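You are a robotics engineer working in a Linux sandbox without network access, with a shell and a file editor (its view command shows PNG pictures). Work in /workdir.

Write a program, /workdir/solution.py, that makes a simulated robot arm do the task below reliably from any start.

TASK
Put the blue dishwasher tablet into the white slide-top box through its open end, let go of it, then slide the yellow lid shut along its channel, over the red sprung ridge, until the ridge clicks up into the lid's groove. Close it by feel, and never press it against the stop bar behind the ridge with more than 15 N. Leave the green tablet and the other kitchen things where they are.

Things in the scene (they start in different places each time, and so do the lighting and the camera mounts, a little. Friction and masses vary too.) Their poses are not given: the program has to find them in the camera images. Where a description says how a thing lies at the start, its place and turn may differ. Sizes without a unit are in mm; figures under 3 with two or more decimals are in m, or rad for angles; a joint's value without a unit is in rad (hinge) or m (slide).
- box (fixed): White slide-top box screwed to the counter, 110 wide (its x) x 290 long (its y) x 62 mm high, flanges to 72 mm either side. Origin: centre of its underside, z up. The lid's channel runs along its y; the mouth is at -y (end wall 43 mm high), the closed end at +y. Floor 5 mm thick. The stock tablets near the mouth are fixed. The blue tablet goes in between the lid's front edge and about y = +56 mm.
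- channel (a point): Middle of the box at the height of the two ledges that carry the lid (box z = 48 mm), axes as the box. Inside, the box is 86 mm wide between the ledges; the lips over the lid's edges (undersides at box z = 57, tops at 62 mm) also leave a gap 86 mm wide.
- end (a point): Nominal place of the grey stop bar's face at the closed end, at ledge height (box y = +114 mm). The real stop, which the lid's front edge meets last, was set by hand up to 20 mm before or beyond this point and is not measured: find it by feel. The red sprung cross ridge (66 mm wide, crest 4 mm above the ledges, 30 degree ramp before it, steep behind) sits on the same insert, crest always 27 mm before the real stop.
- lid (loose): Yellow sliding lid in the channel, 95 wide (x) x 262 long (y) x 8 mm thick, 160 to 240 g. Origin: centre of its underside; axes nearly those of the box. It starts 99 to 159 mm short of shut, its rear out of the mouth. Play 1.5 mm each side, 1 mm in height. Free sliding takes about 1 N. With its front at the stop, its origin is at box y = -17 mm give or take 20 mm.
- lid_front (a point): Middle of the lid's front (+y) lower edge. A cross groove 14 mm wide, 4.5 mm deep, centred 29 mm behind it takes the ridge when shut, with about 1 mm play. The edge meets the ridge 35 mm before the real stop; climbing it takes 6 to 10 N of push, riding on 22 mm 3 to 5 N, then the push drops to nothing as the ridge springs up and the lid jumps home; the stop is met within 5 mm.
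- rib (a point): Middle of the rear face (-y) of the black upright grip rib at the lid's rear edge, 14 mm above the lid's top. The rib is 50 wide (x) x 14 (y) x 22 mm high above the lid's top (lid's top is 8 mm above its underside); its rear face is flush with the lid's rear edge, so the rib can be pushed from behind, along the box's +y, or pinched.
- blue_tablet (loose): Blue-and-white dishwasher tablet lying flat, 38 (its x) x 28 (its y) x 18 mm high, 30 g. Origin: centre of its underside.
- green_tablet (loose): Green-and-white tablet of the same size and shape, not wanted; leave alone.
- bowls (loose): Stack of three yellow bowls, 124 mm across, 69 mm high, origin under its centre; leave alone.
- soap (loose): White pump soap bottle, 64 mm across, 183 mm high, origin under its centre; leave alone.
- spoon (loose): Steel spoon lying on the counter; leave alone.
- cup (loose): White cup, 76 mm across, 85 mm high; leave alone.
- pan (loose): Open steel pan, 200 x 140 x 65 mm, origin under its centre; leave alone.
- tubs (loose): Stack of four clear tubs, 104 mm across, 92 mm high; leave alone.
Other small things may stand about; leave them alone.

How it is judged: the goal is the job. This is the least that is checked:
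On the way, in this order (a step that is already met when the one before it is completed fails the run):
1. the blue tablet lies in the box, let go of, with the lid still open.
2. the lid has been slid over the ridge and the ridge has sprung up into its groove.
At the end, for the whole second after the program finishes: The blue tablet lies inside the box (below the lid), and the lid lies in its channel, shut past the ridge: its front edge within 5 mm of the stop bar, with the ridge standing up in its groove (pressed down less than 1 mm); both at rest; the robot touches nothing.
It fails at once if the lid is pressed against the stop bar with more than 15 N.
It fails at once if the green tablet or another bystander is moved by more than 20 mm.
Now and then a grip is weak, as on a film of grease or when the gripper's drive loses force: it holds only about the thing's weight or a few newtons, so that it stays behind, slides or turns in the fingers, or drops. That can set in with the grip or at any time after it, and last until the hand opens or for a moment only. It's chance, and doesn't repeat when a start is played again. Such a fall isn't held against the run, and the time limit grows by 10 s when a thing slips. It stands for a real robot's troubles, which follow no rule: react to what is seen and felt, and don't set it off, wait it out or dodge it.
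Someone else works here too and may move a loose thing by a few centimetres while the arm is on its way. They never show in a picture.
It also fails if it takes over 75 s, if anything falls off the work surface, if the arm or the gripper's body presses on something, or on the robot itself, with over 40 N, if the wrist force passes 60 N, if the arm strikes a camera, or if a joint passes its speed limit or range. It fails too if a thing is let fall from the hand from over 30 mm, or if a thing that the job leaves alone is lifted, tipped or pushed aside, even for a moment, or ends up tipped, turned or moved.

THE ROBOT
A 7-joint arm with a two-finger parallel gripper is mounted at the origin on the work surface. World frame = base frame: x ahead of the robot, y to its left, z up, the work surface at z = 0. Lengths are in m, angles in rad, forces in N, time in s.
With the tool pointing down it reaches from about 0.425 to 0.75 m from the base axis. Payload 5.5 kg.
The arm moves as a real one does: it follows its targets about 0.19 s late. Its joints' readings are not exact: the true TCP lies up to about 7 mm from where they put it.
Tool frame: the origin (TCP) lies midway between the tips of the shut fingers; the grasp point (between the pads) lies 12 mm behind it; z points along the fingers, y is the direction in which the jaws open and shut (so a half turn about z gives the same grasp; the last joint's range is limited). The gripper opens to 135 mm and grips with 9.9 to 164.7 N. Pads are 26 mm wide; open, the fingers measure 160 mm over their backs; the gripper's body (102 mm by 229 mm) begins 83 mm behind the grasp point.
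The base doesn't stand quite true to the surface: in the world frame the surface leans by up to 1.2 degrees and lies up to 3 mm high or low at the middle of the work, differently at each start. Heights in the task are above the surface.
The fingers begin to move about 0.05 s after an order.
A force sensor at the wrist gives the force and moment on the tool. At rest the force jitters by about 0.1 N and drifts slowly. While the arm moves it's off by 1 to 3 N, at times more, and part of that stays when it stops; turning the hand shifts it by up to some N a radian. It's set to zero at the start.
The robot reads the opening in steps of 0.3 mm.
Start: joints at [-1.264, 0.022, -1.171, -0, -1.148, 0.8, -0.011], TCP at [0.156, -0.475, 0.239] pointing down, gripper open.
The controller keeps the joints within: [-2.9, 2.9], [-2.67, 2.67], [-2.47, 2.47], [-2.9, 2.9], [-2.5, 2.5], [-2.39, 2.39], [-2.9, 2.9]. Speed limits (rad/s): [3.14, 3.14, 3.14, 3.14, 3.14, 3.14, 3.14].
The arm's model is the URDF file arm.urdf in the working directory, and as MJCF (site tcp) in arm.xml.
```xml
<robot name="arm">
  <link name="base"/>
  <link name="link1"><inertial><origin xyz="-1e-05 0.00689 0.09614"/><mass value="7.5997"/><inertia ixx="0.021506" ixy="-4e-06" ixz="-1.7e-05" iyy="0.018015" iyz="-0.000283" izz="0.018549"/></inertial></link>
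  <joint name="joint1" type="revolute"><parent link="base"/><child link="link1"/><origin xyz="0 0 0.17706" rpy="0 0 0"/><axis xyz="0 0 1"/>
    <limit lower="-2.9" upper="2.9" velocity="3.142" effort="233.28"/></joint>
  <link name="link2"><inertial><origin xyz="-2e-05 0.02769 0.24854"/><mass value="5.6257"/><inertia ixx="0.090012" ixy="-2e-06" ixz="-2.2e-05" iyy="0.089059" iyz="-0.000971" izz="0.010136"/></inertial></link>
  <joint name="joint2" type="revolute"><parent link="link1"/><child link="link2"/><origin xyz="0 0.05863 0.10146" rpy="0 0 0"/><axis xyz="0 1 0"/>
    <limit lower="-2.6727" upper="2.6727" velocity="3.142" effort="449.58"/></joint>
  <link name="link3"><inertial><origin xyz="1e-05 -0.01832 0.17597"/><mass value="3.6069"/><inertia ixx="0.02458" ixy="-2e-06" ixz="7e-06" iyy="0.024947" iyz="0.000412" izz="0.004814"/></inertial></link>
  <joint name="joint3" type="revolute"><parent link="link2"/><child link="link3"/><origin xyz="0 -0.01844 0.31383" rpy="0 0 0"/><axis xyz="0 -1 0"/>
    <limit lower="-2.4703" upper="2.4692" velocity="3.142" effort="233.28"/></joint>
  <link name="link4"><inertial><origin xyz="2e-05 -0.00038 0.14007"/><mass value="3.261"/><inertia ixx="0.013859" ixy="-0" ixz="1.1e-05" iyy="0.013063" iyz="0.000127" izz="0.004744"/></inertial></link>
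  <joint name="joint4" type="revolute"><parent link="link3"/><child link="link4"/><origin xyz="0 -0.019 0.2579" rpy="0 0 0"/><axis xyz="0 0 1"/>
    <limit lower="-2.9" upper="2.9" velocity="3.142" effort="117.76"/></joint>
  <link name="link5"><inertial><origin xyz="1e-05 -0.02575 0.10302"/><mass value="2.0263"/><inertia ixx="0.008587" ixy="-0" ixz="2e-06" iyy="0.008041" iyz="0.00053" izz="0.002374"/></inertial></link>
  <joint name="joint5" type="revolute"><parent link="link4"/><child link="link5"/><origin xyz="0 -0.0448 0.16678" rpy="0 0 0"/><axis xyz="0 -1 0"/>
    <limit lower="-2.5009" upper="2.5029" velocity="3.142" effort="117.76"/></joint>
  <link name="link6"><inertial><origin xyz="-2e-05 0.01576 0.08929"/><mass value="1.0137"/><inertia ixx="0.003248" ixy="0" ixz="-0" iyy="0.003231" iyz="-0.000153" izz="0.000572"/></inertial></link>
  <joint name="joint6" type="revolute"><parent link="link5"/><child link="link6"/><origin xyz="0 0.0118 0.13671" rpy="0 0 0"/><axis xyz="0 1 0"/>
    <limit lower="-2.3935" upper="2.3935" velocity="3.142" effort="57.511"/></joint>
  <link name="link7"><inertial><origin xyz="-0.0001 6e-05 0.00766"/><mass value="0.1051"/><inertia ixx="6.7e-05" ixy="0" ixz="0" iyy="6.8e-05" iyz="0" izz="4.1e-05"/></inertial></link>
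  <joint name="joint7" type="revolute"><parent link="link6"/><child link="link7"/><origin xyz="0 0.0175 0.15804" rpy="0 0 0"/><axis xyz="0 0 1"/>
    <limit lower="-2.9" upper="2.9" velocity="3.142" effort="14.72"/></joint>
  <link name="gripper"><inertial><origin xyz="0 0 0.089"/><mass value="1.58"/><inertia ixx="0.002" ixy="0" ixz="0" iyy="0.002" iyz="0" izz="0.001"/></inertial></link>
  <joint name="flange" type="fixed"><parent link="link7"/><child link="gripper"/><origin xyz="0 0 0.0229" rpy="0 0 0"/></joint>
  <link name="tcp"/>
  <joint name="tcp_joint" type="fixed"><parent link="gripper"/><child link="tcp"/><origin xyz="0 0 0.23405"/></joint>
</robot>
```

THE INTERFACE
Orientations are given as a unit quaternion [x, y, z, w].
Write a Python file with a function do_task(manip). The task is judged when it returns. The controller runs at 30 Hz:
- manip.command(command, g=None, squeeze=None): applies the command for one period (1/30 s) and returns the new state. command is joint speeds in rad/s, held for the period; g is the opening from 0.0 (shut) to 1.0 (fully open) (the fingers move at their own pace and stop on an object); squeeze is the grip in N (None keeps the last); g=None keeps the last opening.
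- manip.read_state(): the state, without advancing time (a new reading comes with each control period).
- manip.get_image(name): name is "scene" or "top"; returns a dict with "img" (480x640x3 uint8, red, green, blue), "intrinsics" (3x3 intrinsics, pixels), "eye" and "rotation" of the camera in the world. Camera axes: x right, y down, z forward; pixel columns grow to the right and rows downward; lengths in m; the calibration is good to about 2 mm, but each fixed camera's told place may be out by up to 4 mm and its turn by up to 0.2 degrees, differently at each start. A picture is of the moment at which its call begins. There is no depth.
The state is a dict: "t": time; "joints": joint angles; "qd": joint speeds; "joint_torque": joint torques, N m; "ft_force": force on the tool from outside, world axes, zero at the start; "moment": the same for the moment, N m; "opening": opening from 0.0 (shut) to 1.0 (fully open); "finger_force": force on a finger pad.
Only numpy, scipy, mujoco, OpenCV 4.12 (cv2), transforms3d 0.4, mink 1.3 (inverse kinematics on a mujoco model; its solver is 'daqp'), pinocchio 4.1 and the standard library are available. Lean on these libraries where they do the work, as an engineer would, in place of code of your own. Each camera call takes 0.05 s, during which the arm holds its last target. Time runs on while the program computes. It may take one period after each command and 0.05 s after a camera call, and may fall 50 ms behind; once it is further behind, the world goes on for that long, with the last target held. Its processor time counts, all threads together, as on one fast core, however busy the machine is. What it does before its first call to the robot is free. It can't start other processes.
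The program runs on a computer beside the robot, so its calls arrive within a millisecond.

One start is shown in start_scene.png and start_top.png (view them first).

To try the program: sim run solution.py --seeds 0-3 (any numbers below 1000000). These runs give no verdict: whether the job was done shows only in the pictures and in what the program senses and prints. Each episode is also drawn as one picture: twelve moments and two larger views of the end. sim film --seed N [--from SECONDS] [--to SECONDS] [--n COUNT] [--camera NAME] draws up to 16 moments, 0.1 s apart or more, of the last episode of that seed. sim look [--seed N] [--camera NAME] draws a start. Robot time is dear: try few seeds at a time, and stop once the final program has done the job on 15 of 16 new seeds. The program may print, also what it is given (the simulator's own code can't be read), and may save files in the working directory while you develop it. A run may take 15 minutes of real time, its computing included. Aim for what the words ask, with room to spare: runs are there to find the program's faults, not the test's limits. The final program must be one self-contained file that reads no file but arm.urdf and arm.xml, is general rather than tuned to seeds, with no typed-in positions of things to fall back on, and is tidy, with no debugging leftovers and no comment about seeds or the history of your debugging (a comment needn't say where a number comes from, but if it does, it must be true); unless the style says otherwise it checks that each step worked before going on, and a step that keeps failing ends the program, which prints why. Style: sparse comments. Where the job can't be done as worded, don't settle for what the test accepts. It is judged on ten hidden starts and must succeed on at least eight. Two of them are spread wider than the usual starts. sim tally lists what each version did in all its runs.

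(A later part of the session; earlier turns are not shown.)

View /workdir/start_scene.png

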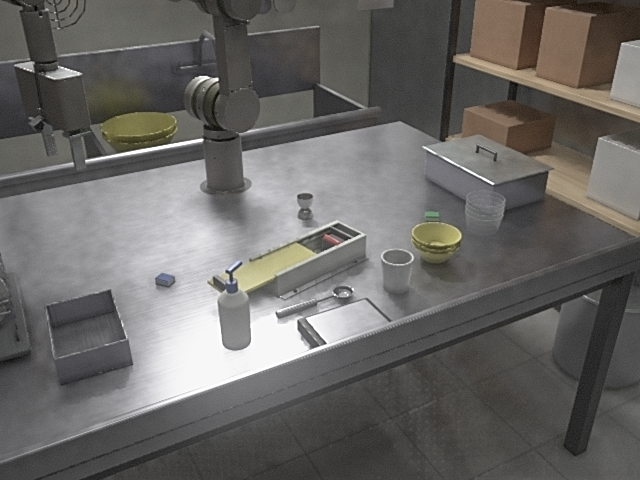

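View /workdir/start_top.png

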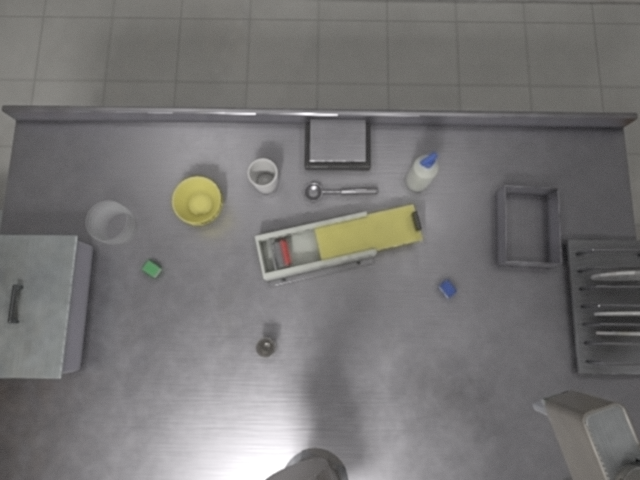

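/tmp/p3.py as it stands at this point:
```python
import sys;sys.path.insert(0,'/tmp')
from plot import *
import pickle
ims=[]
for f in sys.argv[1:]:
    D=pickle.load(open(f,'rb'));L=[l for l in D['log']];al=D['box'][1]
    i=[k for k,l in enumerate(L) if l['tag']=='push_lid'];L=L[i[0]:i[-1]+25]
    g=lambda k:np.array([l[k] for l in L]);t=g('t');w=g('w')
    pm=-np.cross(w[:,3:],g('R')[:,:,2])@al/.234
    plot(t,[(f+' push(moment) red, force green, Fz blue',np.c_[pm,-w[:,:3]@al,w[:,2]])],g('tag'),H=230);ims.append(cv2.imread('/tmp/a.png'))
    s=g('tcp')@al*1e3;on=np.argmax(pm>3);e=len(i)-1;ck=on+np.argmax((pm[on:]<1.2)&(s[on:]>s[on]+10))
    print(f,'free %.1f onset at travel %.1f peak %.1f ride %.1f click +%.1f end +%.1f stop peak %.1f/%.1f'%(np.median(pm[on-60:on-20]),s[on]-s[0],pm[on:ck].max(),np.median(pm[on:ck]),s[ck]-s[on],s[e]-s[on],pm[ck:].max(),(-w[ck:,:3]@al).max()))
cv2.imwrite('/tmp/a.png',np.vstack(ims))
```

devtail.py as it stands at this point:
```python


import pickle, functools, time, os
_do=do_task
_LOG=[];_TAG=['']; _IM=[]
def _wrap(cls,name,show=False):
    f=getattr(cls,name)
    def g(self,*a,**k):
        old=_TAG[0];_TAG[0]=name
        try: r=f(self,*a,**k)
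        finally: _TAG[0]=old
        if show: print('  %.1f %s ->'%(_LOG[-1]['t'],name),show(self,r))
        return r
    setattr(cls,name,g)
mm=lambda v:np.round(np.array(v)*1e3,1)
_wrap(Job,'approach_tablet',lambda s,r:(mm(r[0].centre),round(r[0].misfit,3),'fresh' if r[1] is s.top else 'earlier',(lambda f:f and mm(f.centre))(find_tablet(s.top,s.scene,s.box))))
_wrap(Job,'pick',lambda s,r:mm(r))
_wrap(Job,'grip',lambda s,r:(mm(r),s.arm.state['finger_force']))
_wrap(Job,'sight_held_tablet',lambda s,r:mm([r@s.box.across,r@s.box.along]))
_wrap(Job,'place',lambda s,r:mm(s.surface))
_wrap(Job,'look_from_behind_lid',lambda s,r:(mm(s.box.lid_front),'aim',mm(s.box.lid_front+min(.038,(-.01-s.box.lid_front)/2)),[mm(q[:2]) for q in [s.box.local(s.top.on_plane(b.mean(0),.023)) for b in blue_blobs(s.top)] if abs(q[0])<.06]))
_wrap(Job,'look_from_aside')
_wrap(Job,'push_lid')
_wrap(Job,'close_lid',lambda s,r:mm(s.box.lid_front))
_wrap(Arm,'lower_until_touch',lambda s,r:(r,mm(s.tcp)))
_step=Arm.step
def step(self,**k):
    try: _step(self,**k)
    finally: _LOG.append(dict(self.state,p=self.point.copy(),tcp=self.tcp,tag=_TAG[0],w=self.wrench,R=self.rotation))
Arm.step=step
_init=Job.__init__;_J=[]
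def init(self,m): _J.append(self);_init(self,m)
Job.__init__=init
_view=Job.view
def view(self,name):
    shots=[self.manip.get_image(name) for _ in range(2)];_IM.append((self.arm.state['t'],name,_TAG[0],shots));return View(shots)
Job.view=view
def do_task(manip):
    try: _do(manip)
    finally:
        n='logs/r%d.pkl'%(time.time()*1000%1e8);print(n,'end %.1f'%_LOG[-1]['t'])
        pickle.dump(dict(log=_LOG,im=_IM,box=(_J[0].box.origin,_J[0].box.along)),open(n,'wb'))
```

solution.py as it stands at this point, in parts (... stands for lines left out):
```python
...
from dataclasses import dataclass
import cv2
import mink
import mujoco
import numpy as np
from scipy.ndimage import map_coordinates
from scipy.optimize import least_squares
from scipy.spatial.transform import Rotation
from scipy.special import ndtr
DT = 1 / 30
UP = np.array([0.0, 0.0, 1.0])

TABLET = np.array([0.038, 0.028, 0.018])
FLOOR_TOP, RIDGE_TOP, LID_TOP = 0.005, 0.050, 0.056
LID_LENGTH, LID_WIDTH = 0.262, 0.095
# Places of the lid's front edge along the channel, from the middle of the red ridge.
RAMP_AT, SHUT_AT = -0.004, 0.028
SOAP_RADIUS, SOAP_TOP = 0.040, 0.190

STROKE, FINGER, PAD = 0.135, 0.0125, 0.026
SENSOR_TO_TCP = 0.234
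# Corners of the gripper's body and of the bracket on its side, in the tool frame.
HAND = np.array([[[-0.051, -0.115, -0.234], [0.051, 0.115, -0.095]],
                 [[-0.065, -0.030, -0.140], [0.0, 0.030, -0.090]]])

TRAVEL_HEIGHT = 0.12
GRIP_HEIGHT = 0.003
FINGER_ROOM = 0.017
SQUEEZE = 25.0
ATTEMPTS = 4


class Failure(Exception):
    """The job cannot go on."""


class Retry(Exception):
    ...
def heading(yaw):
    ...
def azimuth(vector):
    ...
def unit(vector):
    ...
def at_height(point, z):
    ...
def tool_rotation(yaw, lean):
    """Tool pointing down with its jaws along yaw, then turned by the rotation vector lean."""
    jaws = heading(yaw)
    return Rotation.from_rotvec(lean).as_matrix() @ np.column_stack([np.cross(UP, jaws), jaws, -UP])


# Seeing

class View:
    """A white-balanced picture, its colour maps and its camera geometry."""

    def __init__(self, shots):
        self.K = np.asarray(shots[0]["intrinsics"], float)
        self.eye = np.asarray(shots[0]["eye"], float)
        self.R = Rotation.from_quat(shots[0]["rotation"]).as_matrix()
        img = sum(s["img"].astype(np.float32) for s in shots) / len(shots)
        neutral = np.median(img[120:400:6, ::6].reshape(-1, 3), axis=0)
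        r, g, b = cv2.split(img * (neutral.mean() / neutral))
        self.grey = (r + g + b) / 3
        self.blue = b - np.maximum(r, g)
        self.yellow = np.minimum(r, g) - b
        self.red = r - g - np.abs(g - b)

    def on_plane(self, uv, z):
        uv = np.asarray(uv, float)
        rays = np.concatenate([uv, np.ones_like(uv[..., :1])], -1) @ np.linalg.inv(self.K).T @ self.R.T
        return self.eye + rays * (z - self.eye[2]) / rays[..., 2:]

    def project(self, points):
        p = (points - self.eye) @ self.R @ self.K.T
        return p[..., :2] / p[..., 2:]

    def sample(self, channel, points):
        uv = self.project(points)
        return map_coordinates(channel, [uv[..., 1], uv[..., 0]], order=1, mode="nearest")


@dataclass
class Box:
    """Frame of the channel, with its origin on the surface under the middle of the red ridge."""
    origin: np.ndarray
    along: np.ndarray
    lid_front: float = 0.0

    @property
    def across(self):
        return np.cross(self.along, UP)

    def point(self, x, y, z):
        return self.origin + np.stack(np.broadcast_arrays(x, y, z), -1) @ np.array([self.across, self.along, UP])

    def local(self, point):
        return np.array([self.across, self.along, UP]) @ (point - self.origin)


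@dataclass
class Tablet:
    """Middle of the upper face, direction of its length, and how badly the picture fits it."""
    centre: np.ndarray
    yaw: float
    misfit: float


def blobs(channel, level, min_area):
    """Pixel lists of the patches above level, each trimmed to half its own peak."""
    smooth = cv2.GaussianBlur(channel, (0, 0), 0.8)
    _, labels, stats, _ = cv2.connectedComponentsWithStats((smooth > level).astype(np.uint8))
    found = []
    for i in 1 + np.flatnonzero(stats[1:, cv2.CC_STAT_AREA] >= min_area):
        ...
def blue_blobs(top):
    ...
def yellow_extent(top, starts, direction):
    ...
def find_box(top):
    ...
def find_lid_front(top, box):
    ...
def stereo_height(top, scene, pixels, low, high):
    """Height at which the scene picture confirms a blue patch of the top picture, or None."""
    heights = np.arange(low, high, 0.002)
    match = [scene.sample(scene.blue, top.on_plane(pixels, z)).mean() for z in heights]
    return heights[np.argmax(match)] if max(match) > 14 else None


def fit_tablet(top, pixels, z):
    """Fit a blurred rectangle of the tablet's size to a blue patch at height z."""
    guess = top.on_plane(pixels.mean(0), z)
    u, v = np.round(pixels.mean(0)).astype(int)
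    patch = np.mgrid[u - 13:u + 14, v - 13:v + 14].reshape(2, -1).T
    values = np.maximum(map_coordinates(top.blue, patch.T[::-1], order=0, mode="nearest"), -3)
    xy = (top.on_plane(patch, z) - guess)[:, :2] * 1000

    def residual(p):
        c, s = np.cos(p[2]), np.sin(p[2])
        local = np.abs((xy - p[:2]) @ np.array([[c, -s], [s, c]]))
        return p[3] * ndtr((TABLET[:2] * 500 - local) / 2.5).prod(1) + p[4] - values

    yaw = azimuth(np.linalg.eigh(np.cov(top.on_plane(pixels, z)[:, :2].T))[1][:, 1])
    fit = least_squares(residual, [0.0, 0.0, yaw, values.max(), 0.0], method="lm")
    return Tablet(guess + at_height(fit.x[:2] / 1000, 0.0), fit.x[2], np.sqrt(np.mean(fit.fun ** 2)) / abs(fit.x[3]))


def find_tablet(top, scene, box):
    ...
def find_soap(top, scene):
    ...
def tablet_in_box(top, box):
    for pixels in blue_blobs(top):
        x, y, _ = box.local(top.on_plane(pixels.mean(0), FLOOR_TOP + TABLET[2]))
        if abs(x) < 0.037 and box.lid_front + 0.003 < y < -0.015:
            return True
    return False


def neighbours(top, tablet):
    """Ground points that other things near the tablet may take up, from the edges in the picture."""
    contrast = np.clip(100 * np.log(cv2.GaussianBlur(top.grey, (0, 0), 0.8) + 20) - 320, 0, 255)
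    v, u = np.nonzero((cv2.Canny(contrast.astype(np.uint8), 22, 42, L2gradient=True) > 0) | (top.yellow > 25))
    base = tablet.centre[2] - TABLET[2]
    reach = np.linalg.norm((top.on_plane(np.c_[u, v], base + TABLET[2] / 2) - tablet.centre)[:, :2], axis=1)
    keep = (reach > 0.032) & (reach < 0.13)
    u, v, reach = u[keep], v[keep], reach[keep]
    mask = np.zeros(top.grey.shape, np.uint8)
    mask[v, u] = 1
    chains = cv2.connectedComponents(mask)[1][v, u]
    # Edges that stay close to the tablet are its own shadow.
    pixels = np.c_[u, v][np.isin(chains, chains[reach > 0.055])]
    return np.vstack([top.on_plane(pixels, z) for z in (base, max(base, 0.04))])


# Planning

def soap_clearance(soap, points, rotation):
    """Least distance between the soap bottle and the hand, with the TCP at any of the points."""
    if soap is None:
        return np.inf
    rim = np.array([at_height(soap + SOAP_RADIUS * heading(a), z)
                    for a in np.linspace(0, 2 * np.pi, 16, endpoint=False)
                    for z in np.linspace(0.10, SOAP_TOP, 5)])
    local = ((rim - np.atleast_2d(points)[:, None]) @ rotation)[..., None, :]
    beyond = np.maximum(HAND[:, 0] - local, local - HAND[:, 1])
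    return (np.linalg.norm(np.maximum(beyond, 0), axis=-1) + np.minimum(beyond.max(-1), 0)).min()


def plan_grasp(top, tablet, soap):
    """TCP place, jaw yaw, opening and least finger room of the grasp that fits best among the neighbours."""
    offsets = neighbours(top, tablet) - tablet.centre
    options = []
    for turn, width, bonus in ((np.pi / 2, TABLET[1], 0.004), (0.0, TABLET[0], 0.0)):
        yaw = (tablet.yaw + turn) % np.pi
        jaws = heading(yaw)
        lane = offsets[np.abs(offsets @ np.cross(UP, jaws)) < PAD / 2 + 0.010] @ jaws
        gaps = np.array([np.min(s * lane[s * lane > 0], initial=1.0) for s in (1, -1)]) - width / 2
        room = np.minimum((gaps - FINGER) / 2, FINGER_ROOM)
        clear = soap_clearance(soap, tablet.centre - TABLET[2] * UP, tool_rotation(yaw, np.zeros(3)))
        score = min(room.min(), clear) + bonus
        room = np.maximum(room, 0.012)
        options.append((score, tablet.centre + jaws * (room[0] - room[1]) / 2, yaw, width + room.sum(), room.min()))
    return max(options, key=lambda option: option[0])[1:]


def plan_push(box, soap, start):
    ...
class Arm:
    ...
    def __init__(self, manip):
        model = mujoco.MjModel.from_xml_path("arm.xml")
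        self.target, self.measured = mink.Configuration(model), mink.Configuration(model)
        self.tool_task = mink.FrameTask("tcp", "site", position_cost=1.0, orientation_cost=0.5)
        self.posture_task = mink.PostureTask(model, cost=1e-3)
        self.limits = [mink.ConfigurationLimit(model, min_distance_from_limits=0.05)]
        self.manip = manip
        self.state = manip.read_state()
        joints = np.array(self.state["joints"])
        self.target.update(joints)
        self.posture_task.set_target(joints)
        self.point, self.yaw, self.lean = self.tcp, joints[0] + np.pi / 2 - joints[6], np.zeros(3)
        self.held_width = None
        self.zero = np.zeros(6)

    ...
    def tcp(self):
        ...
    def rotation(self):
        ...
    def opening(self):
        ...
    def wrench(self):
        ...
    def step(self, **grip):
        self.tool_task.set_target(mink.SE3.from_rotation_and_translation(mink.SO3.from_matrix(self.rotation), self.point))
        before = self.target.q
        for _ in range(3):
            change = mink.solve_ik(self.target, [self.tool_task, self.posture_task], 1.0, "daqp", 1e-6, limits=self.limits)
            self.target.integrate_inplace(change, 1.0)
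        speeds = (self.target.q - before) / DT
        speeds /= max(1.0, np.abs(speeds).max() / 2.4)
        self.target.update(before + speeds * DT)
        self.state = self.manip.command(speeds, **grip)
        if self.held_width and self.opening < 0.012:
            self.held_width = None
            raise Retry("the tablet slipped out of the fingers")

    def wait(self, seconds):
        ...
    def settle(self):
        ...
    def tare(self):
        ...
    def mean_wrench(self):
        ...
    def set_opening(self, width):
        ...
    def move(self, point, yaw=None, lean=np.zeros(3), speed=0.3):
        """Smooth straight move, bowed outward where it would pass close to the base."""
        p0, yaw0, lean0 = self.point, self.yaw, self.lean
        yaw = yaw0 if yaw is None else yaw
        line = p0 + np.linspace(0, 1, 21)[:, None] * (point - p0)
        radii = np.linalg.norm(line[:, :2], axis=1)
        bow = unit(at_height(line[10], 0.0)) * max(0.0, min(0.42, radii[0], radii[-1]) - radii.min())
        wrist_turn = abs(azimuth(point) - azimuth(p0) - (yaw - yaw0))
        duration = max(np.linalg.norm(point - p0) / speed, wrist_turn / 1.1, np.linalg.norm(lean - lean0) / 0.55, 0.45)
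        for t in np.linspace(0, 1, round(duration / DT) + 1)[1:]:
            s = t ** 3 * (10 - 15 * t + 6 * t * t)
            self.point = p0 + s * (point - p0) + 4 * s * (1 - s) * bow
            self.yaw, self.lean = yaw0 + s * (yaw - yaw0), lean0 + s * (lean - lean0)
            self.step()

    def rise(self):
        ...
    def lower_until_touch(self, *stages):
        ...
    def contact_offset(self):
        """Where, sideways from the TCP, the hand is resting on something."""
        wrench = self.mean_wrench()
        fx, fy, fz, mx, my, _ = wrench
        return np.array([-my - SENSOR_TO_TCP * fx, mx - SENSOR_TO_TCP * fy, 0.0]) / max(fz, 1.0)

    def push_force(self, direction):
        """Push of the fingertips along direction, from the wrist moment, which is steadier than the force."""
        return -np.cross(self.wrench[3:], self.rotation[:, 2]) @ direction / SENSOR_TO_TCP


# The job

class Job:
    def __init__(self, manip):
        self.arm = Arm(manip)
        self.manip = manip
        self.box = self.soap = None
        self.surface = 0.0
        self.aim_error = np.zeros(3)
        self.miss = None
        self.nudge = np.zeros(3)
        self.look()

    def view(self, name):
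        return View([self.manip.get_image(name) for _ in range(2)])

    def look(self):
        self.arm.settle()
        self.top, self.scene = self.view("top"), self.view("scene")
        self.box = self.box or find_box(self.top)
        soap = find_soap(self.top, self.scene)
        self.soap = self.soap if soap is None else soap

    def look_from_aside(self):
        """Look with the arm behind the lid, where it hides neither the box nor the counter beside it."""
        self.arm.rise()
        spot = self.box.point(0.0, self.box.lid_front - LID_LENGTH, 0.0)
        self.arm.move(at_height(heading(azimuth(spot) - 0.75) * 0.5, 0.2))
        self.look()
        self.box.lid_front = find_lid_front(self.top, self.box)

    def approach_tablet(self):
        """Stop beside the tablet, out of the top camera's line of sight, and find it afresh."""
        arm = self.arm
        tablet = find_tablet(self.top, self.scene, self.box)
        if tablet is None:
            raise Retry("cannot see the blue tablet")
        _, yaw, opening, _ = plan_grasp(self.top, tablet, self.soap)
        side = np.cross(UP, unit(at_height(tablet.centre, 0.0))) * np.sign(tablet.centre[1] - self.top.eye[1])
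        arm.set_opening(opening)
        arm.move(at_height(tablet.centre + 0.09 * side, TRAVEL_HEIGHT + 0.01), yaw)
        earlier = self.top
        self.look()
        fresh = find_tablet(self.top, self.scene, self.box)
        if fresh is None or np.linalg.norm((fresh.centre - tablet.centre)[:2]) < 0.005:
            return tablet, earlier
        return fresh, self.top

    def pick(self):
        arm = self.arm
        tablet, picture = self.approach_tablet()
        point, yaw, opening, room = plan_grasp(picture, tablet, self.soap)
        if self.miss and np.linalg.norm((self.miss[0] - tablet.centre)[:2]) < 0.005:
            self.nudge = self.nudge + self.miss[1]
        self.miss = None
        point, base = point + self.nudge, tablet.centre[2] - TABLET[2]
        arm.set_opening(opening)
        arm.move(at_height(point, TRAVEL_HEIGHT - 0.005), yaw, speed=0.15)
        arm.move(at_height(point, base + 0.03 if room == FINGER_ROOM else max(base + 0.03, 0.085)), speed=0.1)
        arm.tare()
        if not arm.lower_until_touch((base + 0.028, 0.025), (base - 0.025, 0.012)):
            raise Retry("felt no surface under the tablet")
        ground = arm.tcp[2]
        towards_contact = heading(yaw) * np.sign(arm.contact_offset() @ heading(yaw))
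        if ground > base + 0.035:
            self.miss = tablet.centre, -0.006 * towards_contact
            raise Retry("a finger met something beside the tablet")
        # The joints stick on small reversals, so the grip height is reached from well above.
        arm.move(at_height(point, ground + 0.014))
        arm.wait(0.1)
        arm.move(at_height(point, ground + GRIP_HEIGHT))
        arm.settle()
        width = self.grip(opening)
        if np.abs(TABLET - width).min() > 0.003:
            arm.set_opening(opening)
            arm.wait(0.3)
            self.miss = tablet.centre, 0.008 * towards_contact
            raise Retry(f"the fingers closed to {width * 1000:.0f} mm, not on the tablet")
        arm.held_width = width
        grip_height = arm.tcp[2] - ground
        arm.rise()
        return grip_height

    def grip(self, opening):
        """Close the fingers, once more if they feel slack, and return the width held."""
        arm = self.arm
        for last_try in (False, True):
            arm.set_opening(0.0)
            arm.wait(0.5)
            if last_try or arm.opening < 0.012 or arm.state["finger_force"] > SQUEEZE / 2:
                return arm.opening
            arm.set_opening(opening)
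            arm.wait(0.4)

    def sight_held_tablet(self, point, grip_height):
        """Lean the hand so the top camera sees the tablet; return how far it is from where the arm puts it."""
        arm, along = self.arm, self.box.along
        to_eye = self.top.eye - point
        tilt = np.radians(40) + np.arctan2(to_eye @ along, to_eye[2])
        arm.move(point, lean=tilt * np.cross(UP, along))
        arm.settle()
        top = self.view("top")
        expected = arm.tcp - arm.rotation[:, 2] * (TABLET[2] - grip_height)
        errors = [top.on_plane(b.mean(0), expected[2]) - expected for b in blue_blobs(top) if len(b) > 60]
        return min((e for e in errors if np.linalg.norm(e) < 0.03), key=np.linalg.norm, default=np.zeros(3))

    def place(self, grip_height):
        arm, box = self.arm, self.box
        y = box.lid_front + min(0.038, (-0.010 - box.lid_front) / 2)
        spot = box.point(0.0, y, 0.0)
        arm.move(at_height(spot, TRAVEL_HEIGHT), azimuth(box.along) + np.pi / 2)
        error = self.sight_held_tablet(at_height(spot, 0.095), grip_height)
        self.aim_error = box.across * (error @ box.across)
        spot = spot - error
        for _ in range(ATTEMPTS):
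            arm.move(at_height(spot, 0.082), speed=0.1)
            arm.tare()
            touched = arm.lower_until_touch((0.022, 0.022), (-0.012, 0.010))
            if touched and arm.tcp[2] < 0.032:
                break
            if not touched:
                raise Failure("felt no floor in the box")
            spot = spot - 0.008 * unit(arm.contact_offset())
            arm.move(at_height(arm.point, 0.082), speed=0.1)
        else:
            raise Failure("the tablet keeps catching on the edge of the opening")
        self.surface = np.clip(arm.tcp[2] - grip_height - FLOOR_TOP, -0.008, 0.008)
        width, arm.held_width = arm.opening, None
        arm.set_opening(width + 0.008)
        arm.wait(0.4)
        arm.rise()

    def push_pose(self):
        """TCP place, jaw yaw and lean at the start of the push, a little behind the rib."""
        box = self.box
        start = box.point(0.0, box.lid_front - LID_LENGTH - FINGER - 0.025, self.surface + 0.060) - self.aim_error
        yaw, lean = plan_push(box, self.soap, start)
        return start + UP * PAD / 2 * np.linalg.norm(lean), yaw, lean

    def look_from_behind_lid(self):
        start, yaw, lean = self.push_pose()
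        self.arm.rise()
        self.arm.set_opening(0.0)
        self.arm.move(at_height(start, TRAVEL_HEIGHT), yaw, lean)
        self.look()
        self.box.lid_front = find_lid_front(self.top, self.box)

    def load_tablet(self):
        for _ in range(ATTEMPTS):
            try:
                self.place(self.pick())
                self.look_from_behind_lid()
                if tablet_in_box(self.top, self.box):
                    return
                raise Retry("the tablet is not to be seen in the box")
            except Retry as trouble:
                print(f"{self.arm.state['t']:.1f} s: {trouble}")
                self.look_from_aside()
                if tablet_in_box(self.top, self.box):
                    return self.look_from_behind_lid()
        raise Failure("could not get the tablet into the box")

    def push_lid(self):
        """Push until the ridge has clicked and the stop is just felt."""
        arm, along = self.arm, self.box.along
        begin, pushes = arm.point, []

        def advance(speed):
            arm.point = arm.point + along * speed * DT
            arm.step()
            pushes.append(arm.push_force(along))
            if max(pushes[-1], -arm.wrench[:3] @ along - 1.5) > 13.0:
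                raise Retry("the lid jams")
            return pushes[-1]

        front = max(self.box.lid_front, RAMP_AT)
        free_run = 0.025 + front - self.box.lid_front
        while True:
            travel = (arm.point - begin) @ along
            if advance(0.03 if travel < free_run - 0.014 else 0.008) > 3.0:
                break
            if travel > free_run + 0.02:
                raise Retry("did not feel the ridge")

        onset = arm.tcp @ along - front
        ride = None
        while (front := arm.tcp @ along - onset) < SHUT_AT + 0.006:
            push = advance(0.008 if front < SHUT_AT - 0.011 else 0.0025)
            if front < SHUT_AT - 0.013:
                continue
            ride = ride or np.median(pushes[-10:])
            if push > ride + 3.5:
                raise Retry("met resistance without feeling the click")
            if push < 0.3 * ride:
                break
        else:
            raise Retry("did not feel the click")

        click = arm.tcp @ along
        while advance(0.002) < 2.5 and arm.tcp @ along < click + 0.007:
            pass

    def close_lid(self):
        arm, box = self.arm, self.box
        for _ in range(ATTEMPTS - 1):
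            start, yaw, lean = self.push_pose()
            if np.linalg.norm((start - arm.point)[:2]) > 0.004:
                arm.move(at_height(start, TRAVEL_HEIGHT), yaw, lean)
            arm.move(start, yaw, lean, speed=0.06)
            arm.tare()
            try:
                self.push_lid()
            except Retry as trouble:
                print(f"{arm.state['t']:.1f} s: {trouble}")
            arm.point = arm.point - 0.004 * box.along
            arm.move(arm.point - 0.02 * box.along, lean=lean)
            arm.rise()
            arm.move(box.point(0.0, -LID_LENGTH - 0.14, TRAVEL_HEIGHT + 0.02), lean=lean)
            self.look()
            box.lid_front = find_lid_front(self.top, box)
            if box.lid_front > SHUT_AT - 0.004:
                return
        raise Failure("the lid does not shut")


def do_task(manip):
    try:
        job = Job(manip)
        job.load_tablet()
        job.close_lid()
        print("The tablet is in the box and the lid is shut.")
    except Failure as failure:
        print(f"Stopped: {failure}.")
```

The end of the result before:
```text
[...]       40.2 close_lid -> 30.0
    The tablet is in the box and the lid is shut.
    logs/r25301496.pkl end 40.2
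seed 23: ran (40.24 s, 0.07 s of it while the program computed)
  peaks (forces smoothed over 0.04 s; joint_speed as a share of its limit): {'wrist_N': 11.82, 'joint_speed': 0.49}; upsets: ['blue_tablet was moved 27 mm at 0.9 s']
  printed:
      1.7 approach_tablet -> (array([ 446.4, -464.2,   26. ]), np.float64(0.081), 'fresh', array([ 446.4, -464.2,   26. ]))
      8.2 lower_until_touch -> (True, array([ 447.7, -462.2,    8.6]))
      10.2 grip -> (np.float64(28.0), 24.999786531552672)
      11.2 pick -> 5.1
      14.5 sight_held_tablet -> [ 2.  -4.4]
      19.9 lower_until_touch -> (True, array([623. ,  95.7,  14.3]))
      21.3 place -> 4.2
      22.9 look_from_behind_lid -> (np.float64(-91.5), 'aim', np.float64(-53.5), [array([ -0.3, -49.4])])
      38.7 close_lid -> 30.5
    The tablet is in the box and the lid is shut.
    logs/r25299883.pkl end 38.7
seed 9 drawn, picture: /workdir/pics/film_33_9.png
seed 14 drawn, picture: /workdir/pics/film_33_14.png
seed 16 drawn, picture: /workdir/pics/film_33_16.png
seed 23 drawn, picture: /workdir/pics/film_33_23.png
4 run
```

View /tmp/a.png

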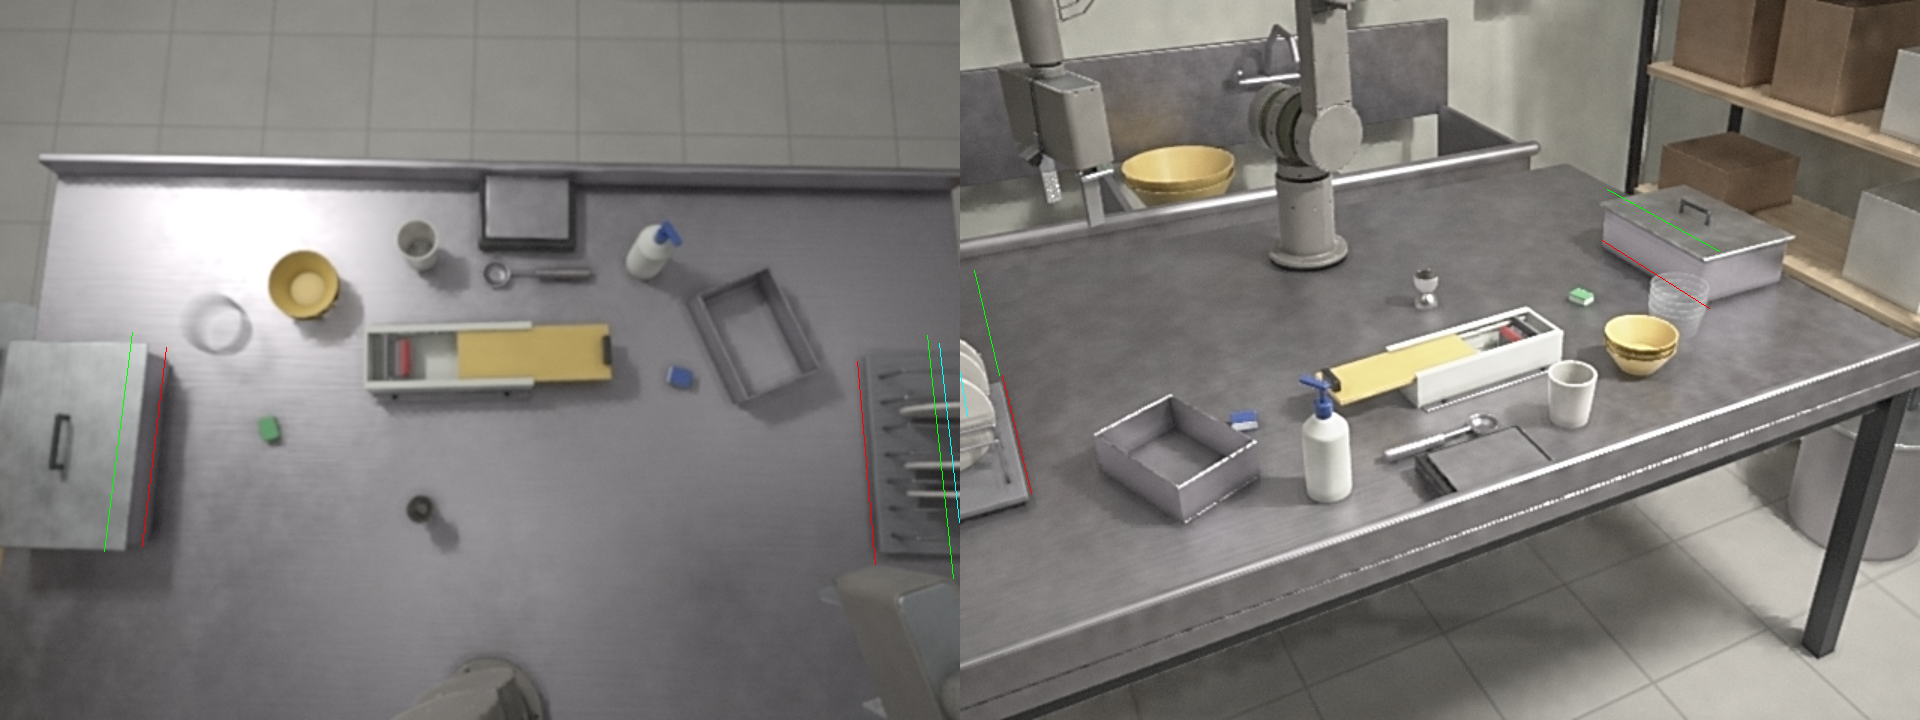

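```bash
cd /workdir; python /tmp/p3.py logs/*.pkl; python - <<'E'
from solution import *
import pickle,glob
ims=[]
for f in sorted(glob.glob('logs/*.pkl')+glob.glob('old/*.pkl')):
    D=pickle.load(open(f,'rb'));L=D['log']
    v0=View(D['im'][0][3]);s0=View(D['im'][1][3]);b=find_box(v0);tb=find_tablet(v0,s0,b)
    print(f,tb.centre.round(3),[(t,round(float(np.linalg.norm(min(L,key=lambda l:abs(l['t']-t))['tcp']-tb.centre)),3)) for t in (.9,1.0,2.6,2.7)])
    t,n,tag,sh=[i for i in D['im'] if i[2]=='sight_held_tablet'][0]
    l=min(L,key=lambda l:abs(l['t']-t));v=View(sh);R=l['R'];c=l['tcp']-R[:,2]*.0133
    u=v.project(c).astype(int);im=cv2.resize(sh[0]['img'][u[1]-30:u[1]+30,u[0]-30:u[0]+30],None,fx=8,fy=8,interpolation=cv2.INTER_CUBIC)
    cv2.polylines(im,[((v.project(np.array([c+R[:,0]*a*.019+R[:,1]*e*.014 for a,e in((1,1),(1,-1),(-1,-1),(-1,1))]))-u+30.5)*8).astype('i4')],True,(0,255,0));ims.append(im)
    print([len(x) for x in blue_blobs(v)])
cv2.imwrite('/tmp/b.png',np.vstack([np.hstack(ims[:3]),np.hstack(ims[3:6])])[...,::-1])
E
```

View /tmp/b.png

```text
logs/r25299196.pkl free 0.4 onset at travel 101.0 peak 8.9 ride 3.8 click +28.8 end +32.5 stop peak 3.2/3.4
logs/r25299883.pkl free 0.6 onset at travel 111.2 peak 9.2 ride 4.3 click +29.0 end +32.7 stop peak 3.2/3.6
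logs/r25301496.pkl free 0.5 onset at travel 136.2 peak 8.2 ride 3.3 click +28.3 end +32.6 stop peak 3.5/3.7
logs/r25302450.pkl free 0.4 onset at travel 99.1 peak 10.3 ride 4.8 click +29.2 end +32.7 stop peak 3.2/3.2
logs/r25299196.pkl [ 0.382 -0.462  0.026] [(0.9, 0.239), (1.0, 0.197), (2.6, 0.085), (2.7, 0.075)]
[175, 92]
logs/r25299883.pkl [ 0.426 -0.48   0.028] [(0.9, 0.282), (1.0, 0.239), (2.6, 0.099), (2.7, 0.091)]
[151, 88]
logs/r25301496.pkl [0.43  0.397 0.018] [(0.9, 0.933), (1.0, 0.922), (2.6, 0.259), (2.7, 0.217)]
[131, 105]
logs/r25302450.pkl [ 0.525 -0.443  0.026] [(0.9, 0.385), (1.0, 0.348), (2.6, 0.117), (2.7, 0.102)]
[191, 82]
old/r25239081.pkl [0.447 0.369 0.026] [(0.9, 0.911), (1.0, 0.9), (2.6, 0.232), (2.7, 0.192)]
[116, 102]
old/r25239119.pkl [ 0.426 -0.491  0.018] [(0.9, 0.336), (1.0, 0.322), (2.6, 0.144), (2.7, 0.144)]
[180, 101]
```

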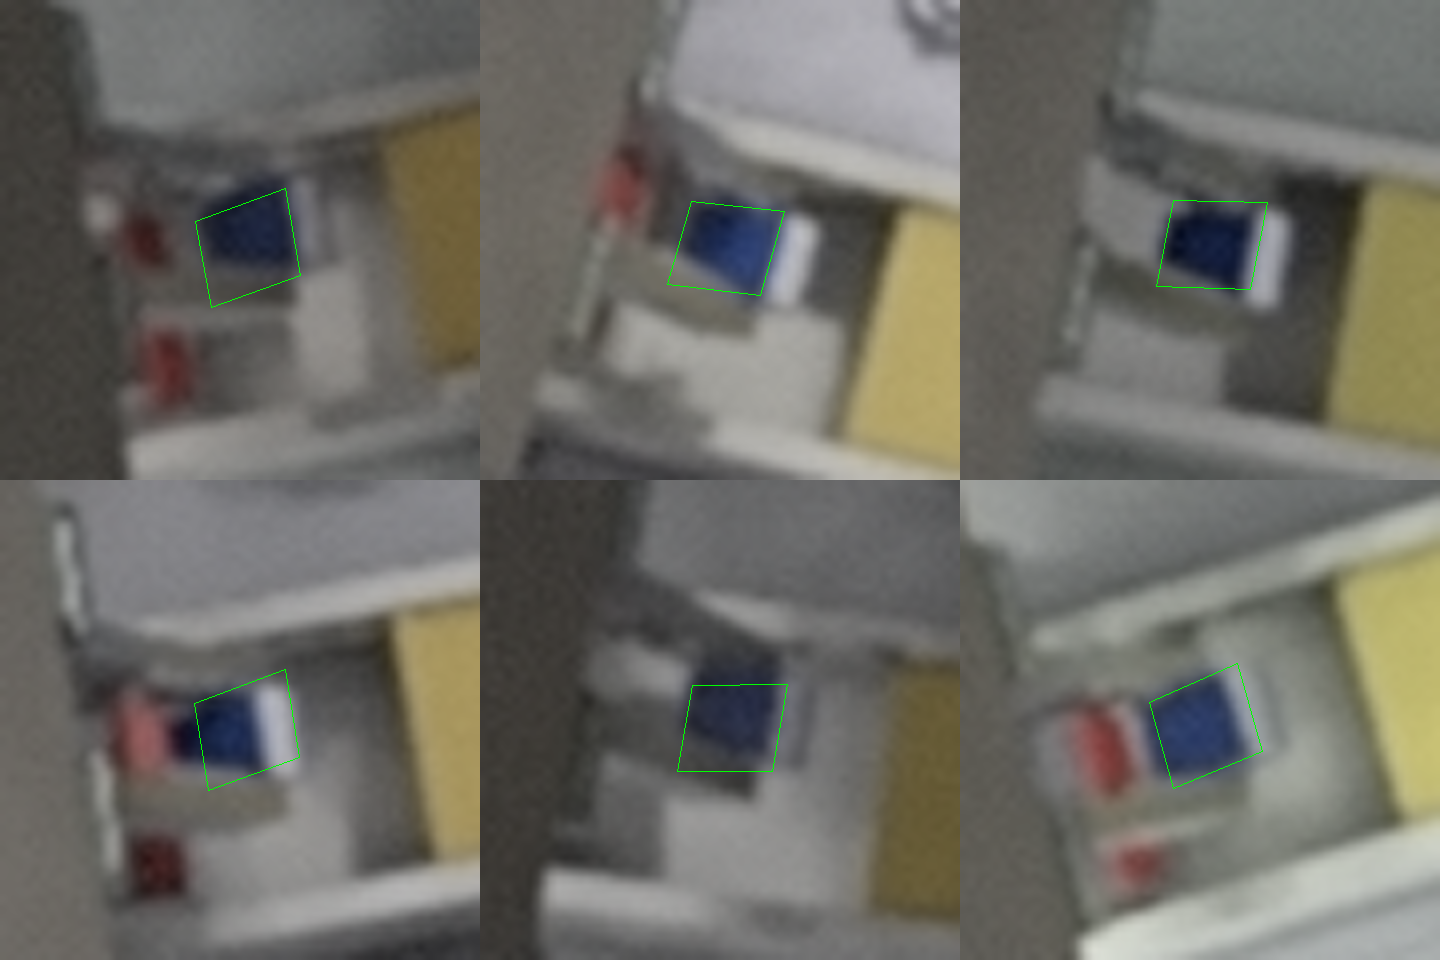

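```bash
cd /workdir; python - <<'E'
s=open('solution.py').read()
def rep(a,b,n=1):
    global s
    assert s.count(a)==n,(a,s.count(a)); s=s.replace(a,b)
def between(a,b,new):
    global s
    i=s.index(a);j=s.index(b,i); s=s[:i]+new+s[j:]
rep("RAMP_AT, SHUT_AT = -0.004, 0.028","RAMP_AT, SHUT_AT = -0.003, 0.030")
rep('''        return np.array([self.across, self.along, UP]) @ (point - self.origin)
''','''        return np.array([self.across, self.along, UP]) @ (point - self.origin)

    def height_under(self, top, pixel):
        """Height of what a tablet seen at this pixel lies on: counter, box floor or box top."""
        x, y, _ = self.local(top.on_plane(pixel, FLOOR_TOP + TABLET[2]))
        if abs(x) < 0.037 and self.lid_front + 0.006 < y < -0.015:
            return FLOOR_TOP
        x, y, _ = self.local(top.on_plane(pixel, LID_TOP + TABLET[2]))
        return LID_TOP if abs(x) < 0.055 and self.lid_front - LID_LENGTH < y < 0.08 else 0.0
''')
rep('''    """Middle of the upper face, direction of its length, and how badly the picture fits it."""
    centre: np.ndarray
    yaw: float
    misfit: float
''','''    """Middle of the upper face, and the direction of its length."""
    centre: np.ndarray
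    yaw: float
    inside: bool = False
''')
between("def fit_tablet","def neighbours",'''def long_axis(points):
    return azimuth(np.linalg.eigh(np.cov(points[:, :2].T))[1][:, 1])


def fit_tablet(top, pixels, z):
    """Fit a blurred rectangle of the tablet's size to a blue patch at height z; also the relative misfit."""
    guess = top.on_plane(pixels.mean(0), z)
    u, v = np.round(pixels.mean(0)).astype(int)
    patch = np.mgrid[u - 13:u + 14, v - 13:v + 14].reshape(2, -1).T
    values = np.maximum(map_coordinates(top.blue, patch.T[::-1], order=0, mode="nearest"), -3)
    xy = (top.on_plane(patch, z) - guess)[:, :2] * 1000

    def residual(p):
        c, s = np.cos(p[2]), np.sin(p[2])
        local = np.abs((xy - p[:2]) @ np.array([[c, -s], [s, c]]))
        return p[3] * ndtr((TABLET[:2] * 500 - local) / 2.5).prod(1) + p[4] - values

    fit = least_squares(residual, [0.0, 0.0, long_axis(top.on_plane(pixels, z)), values.max(), 0.0], method="lm")
    tablet = Tablet(guess + at_height(fit.x[:2] / 1000, 0.0), fit.x[2])
    return tablet, np.sqrt(np.mean(fit.fun ** 2)) / abs(fit.x[3])


def within_reach(point):
    return 0.3 < np.linalg.norm(point[:2]) < 0.8


def find_tablet(top, scene, box):
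    """The tablet by its blue face, or None."""
    fits = []
    for pixels in blue_blobs(top):
        base = box.height_under(top, pixels.mean(0))
        nominal = base + TABLET[2]
        if base == FLOOR_TOP:
            return Tablet(top.on_plane(pixels.mean(0), nominal), 0.0, inside=True)
        z = stereo_height(top, scene, pixels, nominal - 0.012, nominal + 0.013)
        tablet, misfit = fit_tablet(top, pixels, z or nominal)
        if misfit < MAX_MISFIT and within_reach(tablet.centre):
            fits.append((misfit, tablet))
    return min(fits, key=lambda fit: fit[0])[1] if fits else None


def find_overturned_tablet(top, first, first_place, box):
    """The tablet with a white face up, as what has changed since the first picture from the same pose, or None."""
    mask = np.zeros(first.grey.shape, np.uint8)
    cv2.circle(mask, np.round(first.project(first_place)).astype(int).tolist(), 18, 1, -1)
    empty = cv2.inpaint(np.clip(first.grey, 0, 255).astype(np.uint8), mask, 3, cv2.INPAINT_NS)
    change = top.grey - empty * np.median(top.grey[::4, ::4] / np.maximum(empty[::4, ::4], 1))
    for channel in (np.maximum(change, first.yellow - top.yellow), np.abs(change)):
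        patches = [b for b in blobs(channel, 10, 60)
                   if 40 < len(b) < 450 and np.ptp(b, axis=0).max() < 32 and within_reach(top.on_plane(b.mean(0), 0.0))]
        if patches:
            pixels = max(patches, key=lambda b: channel[b[:, 1], b[:, 0]].sum())
            base = box.height_under(top, pixels.mean(0))
            points = top.on_plane(pixels, base + TABLET[2])
            return Tablet(points.mean(0), long_axis(points), inside=base == FLOOR_TOP)
    return None


def find_soap(top, scene):
    """The soap bottle's blue pump, the one thing tall enough to meet the gripper's body, or None."""
    for pixels in blue_blobs(top):
        if stereo_height(top, scene, pixels, 0.13, 0.20) and fit_tablet(top, pixels, TABLET[2])[1] > MAX_MISFIT:
            return top.on_plane(pixels.mean(0), SOAP_TOP - 0.02)
    return None


''')
rep("SOAP_RADIUS, SOAP_TOP = 0.040, 0.190\n","SOAP_RADIUS, SOAP_TOP = 0.040, 0.190\nMAX_MISFIT = 0.125\n")
rep("        self.held_width = None\n        self.zero","        self.holding = False\n        self.zero")
rep('''if self.held_width and self.opening < 0.012:
            self.held_width = None''','''if self.holding and self.opening < 0.012:
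            self.holding = False''')
rep('''        yaw = yaw0 if yaw is None else yaw
''','''        yaw = yaw0 if yaw is None else yaw
        last_joint = azimuth(point) + np.pi / 2 - yaw
        if abs(last_joint) > 2.75:
            yaw += np.pi * np.sign(last_joint)
''')
rep('''        wrench = self.mean_wrench()
        fx, fy, fz, mx, my, _ = wrench
''','''        fx, fy, fz, mx, my, _ = self.mean_wrench()
''')
between("class Job:","def do_task",'''class Job:
    def __init__(self, manip):
        self.arm = Arm(manip)
        self.manip = manip
        self.home = self.arm.point, self.arm.yaw
        self.soap = None
        self.surface = 0.0
        self.aim_error = np.zeros(3)
        self.miss = None
        self.look()
        self.box = find_box(self.top)
        self.tablet = find_tablet(self.top, self.scene, self.box)
        if self.tablet is None:
            raise Failure("cannot see the blue tablet")
        self.first_sight = self.top, self.tablet.centre

    def view(self, name):
        return View([self.manip.get_image(name) for _ in range(2)])

    def look(self):
        self.arm.settle()
        self.top, self.scene = self.view("top"), self.view("scene")
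        soap = find_soap(self.top, self.scene)
        self.soap = self.soap if soap is None else soap

    def look_at_box(self, *pose):
        self.arm.rise()
        self.arm.move(*pose)
        self.look()
        self.box.lid_front = find_lid_front(self.top, self.box)

    def report(self, trouble):
        print(f"{self.arm.state['t']:.1f} s: {trouble}")

    def approach_tablet(self):
        """Stop beside the tablet, out of the top camera's line of sight, and plan the grasp afresh."""
        arm, centre = self.arm, self.tablet.centre
        grasp = plan_grasp(self.top, self.tablet, self.soap)
        side = np.cross(UP, unit(at_height(centre, 0.0))) * np.sign(centre[1] - self.top.eye[1])
        arm.set_opening(grasp.opening)
        arm.move(at_height(centre + 0.09 * side, TRAVEL_HEIGHT + 0.01), grasp.yaw)
        self.look()
        fresh = find_tablet(self.top, self.scene, self.box)
        if fresh is None or np.linalg.norm((fresh.centre - centre)[:2]) < 0.005:
            return grasp
        self.tablet = fresh
        return plan_grasp(self.top, fresh, self.soap)

    def pick(self):
        """Grasp and lift the tablet; return how far its underside is below the fingertips."""
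        arm = self.arm
        grasp = self.approach_tablet()
        centre = self.tablet.centre
        base = centre[2] - TABLET[2]
        # After a miss, if the tablet has not moved, aim off by what the fingers felt.
        missed_here = self.miss and np.linalg.norm((self.miss[0] - centre)[:2]) < 0.005
        nudge = self.miss[1] if missed_here else np.zeros(3)
        point = grasp.point + nudge
        arm.set_opening(grasp.opening)
        arm.move(at_height(point, TRAVEL_HEIGHT), arm.yaw + (grasp.yaw - arm.yaw + np.pi / 2) % np.pi - np.pi / 2, speed=0.15)
        arm.move(at_height(point, max(base + 0.035, 0.085 if grasp.tight else 0.0)), speed=0.1)
        arm.tare()
        if not arm.lower_until_touch((base + 0.028, 0.025), (base - 0.025, 0.012)):
            raise Retry("felt no surface under the tablet")
        ground = arm.tcp[2]
        touching_side = heading(arm.yaw) * np.sign(arm.contact_offset() @ heading(arm.yaw))
        if ground > base + 0.045:
            self.miss = centre, nudge - 0.006 * touching_side
            raise Retry("a finger met something beside the tablet")
        # The joints stick on small reversals, so the grip height is reached from well above.
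        arm.move(at_height(point, ground + 0.014))
        arm.wait(0.1)
        arm.move(at_height(point, ground + GRIP_HEIGHT))
        arm.settle()
        width = self.grip(grasp.opening)
        if np.abs(TABLET - width).min() > 0.003:
            arm.set_opening(grasp.opening)
            arm.wait(0.3)
            self.miss = centre, nudge + 0.008 * touching_side
            raise Retry(f"the fingers closed to {width * 1000:.0f} mm, not on the tablet")
        self.miss, arm.holding = None, True
        overhang = arm.tcp[2] - ground
        arm.rise()
        return overhang

    def grip(self, opening):
        """Close the fingers, once more if they feel slack, and return the width held."""
        arm = self.arm
        arm.set_opening(0.0)
        arm.wait(0.5)
        if arm.opening > 0.012 and arm.state["finger_force"] < SQUEEZE / 2:
            self.report("the grip is slack")
            arm.set_opening(opening)
            arm.wait(0.6)
            arm.set_opening(0.0)
            arm.wait(0.5)
        return arm.opening

    def sight_held_tablet(self, point, overhang):
        """Lean the hand so the top camera sees the tablet; return how far it is from where the arm puts it."""
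        arm, box = self.arm, self.box
        to_eye = self.top.eye - point
        tilt = np.radians(40) + np.arctan2(to_eye @ box.along, to_eye[2])
        arm.move(point, lean=tilt * np.cross(UP, box.along))
        arm.settle()
        top = self.view("top")
        # The far end of the blue face is shaded and partly hidden, so its near edge is measured.
        pads, _, fingers = arm.rotation.T
        length = TABLET[0] if arm.opening < TABLET[:2].mean() else TABLET[1]
        edge = arm.tcp - fingers * (TABLET[2] - overhang) - pads * np.sign(pads @ box.along) * length / 2
        for pixels in blobs(top.blue, 8, 50):
            offsets = top.on_plane(pixels, edge[2]) - edge
            x, y = offsets @ box.across, offsets @ box.along
            near = np.percentile(y, 4)
            error = np.mean(x[y < near + 0.012]) * box.across + (near - 0.001) * box.along
            if np.linalg.norm(error) < 0.025:
                return error
        self.report("cannot see the tablet in the hand; going in by feel")
        return self.aim_error

    def place(self, overhang):
        arm, box = self.arm, self.box
        spot = box.point(0.0, box.lid_front + min(0.038, (-0.010 - box.lid_front) / 2), 0.0)
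        arm.move(at_height(spot, TRAVEL_HEIGHT), azimuth(box.along) + np.pi / 2)
        error = self.sight_held_tablet(at_height(spot, 0.095), overhang)
        self.aim_error = box.across * (error @ box.across)
        spot = spot - error
        for _ in range(ATTEMPTS):
            arm.move(at_height(spot, 0.085), speed=0.1)
            arm.tare()
            if not arm.lower_until_touch((0.025, 0.022), (-0.012, 0.010)):
                raise Failure("felt no floor in the box")
            if arm.tcp[2] < 0.040:
                break
            self.report("caught on the edge of the opening")
            spot = spot - 0.008 * unit(arm.contact_offset())
            arm.move(at_height(arm.point, 0.095), speed=0.1)
        else:
            raise Failure("the tablet keeps catching on the edge of the opening")
        self.surface = np.clip(arm.tcp[2] - overhang - FLOOR_TOP, -0.008, 0.008)
        arm.holding = False
        arm.set_opening(arm.opening + 0.008)
        arm.wait(0.4)
        arm.rise()

    def push_pose(self, height=None):
        """TCP place, jaw yaw and lean a little behind the rib, at pushing height unless another is given."""
        box = self.box
        start = box.point(0.0, box.lid_front - LID_LENGTH - FINGER - STANDOFF, self.surface + 0.060) - self.aim_error
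        yaw, lean = plan_push(box, self.soap, start)
        return at_height(start, height or start[2] + PAD / 2 * np.linalg.norm(lean)), yaw, lean

    def load_tablet(self):
        for _ in range(ATTEMPTS):
            try:
                self.place(self.pick())
                self.look_at_box(*self.push_pose(TRAVEL_HEIGHT))
                self.tablet = find_tablet(self.top, self.scene, self.box)
                if not (self.tablet and self.tablet.inside):
                    raise Retry("the blue face is not to be seen in the box")
            except Retry as trouble:
                self.report(trouble)
                self.arm.rise()
                self.arm.set_opening(STROKE if self.arm.opening < 0.012 else self.arm.opening)
                self.look_at_box(*self.home)
                self.tablet = (find_tablet(self.top, self.scene, self.box)
                               or find_overturned_tablet(self.top, *self.first_sight, self.box))
            if self.tablet is None:
                raise Failure("lost sight of the tablet")
            if self.tablet.inside:
                return
        raise Failure("could not get the tablet into the box")

    def push_lid(self):
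        """Push until the ridge has clicked and the stop is just felt."""
        arm, along = self.arm, self.box.along

        def advance(speed, limit):
            arm.point = arm.point + along * speed * DT
            arm.step()
            push = arm.push_force(along)
            if max(push, -arm.wrench[:3] @ along - 1.5) > limit:
                raise Retry(f"the lid resists with over {limit:.0f} N")
            return push

        front = max(self.box.lid_front, RAMP_AT)
        ridge = arm.point @ along + STANDOFF + front - self.box.lid_front
        approach = 0.008 if front < 0.01 else 0.003
        while advance(0.03 if arm.point @ along < ridge - 0.014 else approach, 13) < 2.5:
            if arm.point @ along > ridge + 0.02:
                raise Retry("did not feel the ridge")

        # From here the lid's place is known by feel, to within a millimetre or two.
        shut = arm.tcp @ along + SHUT_AT - front
        while arm.tcp @ along < shut - 0.012:
            advance(0.008, 13)
        while advance(0.0025, 9) > 1.5:
            if arm.tcp @ along > shut + 0.005:
                raise Retry("did not feel the click")

        click = arm.tcp @ along
        while advance(0.002, 9) < 2.5:
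            if arm.tcp @ along > click + 0.008:
                raise Retry("did not feel the stop")

    def close_lid(self):
        arm, box = self.arm, self.box
        lookout = self.push_pose(TRAVEL_HEIGHT)
        arm.set_opening(0.0)
        for _ in range(ATTEMPTS):
            start, yaw, lean = self.push_pose()
            arm.move(at_height(start, TRAVEL_HEIGHT), yaw, lean)
            arm.move(at_height(start, 0.09), yaw, lean, speed=0.06)
            arm.tare()
            if arm.lower_until_touch((start[2], 0.025)):
                arm.rise()
                raise Failure("something is in the way behind the rib")
            arm.tare()
            tolerance = 0.004
            try:
                self.push_lid()
            except Retry as trouble:
                self.report(trouble)
                tolerance = 0.002
            arm.point = arm.point - 0.004 * box.along
            arm.move(arm.point - 0.02 * box.along, lean=lean)
            self.look_at_box(*lookout)
            if box.lid_front > SHUT_AT - tolerance:
                return
        raise Failure("the lid does not shut")


''')
rep('''                self.arm.rise()
                self.arm.set_opening(STROKE if self.arm.opening < 0.012 else self.arm.opening)
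''','')
rep("FINGER_ROOM = 0.017\n","FINGER_ROOM = 0.017\nSTANDOFF = 0.025\n")
rep('''def soap_clearance(''','''@dataclass
class Grasp:
    point: np.ndarray
    yaw: float
    opening: float
    tight: bool


def soap_clearance(''')
rep('''"""TCP place, jaw yaw, opening and least finger room of the grasp that fits best among the neighbours."""''','''"""Grasp across the tablet's width, or its length if that leaves clearly more room."""''')
rep('''        options.append((score, tablet.centre + jaws * (room[0] - room[1]) / 2, yaw, width + room.sum(), room.min()))
    return max(options, key=lambda option: option[0])[1:]''','''        point = tablet.centre + jaws * (room[0] - room[1]) / 2
        options.append((score, Grasp(point, yaw, width + room.sum(), room.min() < FINGER_ROOM)))
    return max(options, key=lambda option: option[0])[1]''')
open('solution.py','w').write(s)

d=open('devtail.py').read()
i=d.index("_wrap(Job,'approach");j=d.index("_wrap(Job,'pick'")
d=d[:i]+"_wrap(Job,'approach_tablet',lambda s,r:(mm(s.tablet.centre),round(np.degrees(s.tablet.yaw)%180),mm(r.opening),'seen',(lambda f:f and mm(f.centre))(find_tablet(s.top,s.scene,s.box))))\n"+d[j:]
d=d.replace("_wrap(Job,'look_from_behind_lid'","_wrap(Job,'look_at_box'").replace("_wrap(Job,'look_from_aside')\n","")
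open('devtail.py','w').write(d)
E
python - <<'E'
# offline check of the edge-based sighting against where the tablet really ended up
from solution import *
import pickle,glob
fin={'25299196':(6.3+.7,-3.7+7.8),'25302450':(.1-.8,6.3+6.7),'25301496':(-.1+1.3,-3+6.5),'25299883':(2-.3,-4.4+4.1),'25239119':(1.1,2.5+1.9),'25239081':(6.4-1.6,-1.6+3.2)}
for f in sorted(glob.glob('logs/*.pkl')+glob.glob('old/*.pkl')):
    D=pickle.load(open(f,'rb'));L=D['log'];box=Box(*D['box'])
    t,n,tag,sh=[i for i in D['im'] if i[2]=='sight_held_tablet'][0]
    l=min(L,key=lambda l:abs(l['t']-t));top=View(sh);pads,_,fingers=l['R'].T
    edge=l['tcp']-fingers*.0133-pads*np.sign(pads@box.along)*.019
    for pixels in blobs(top.blue,8,50):
        o=top.on_plane(pixels,edge[2])-edge;x,y=o@box.across,o@box.along;near=np.percentile(y,4)
        if abs(near)<.03: print(f,np.round([np.mean(x[y<near+.012])*1e3,(near-.001)*1e3],1),np.round(fin[f[-12:-4]],1))
E
```

```text
logs/r25299196.pkl [ 3.7 -1.1] [7.  4.1]
logs/r25299883.pkl [-0.6 -1.9] [ 1.7 -0.3]
logs/r25301496.pkl [-2.9 -2.4] [1.2 3.5]
logs/r25302450.pkl [-2.8  8.2] [-0.7 13. ]
old/r25239081.pkl [4.1 0.3] [4.8 1.6]
old/r25239119.pkl [-1.4  4.9] [1.1 4.4]
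```

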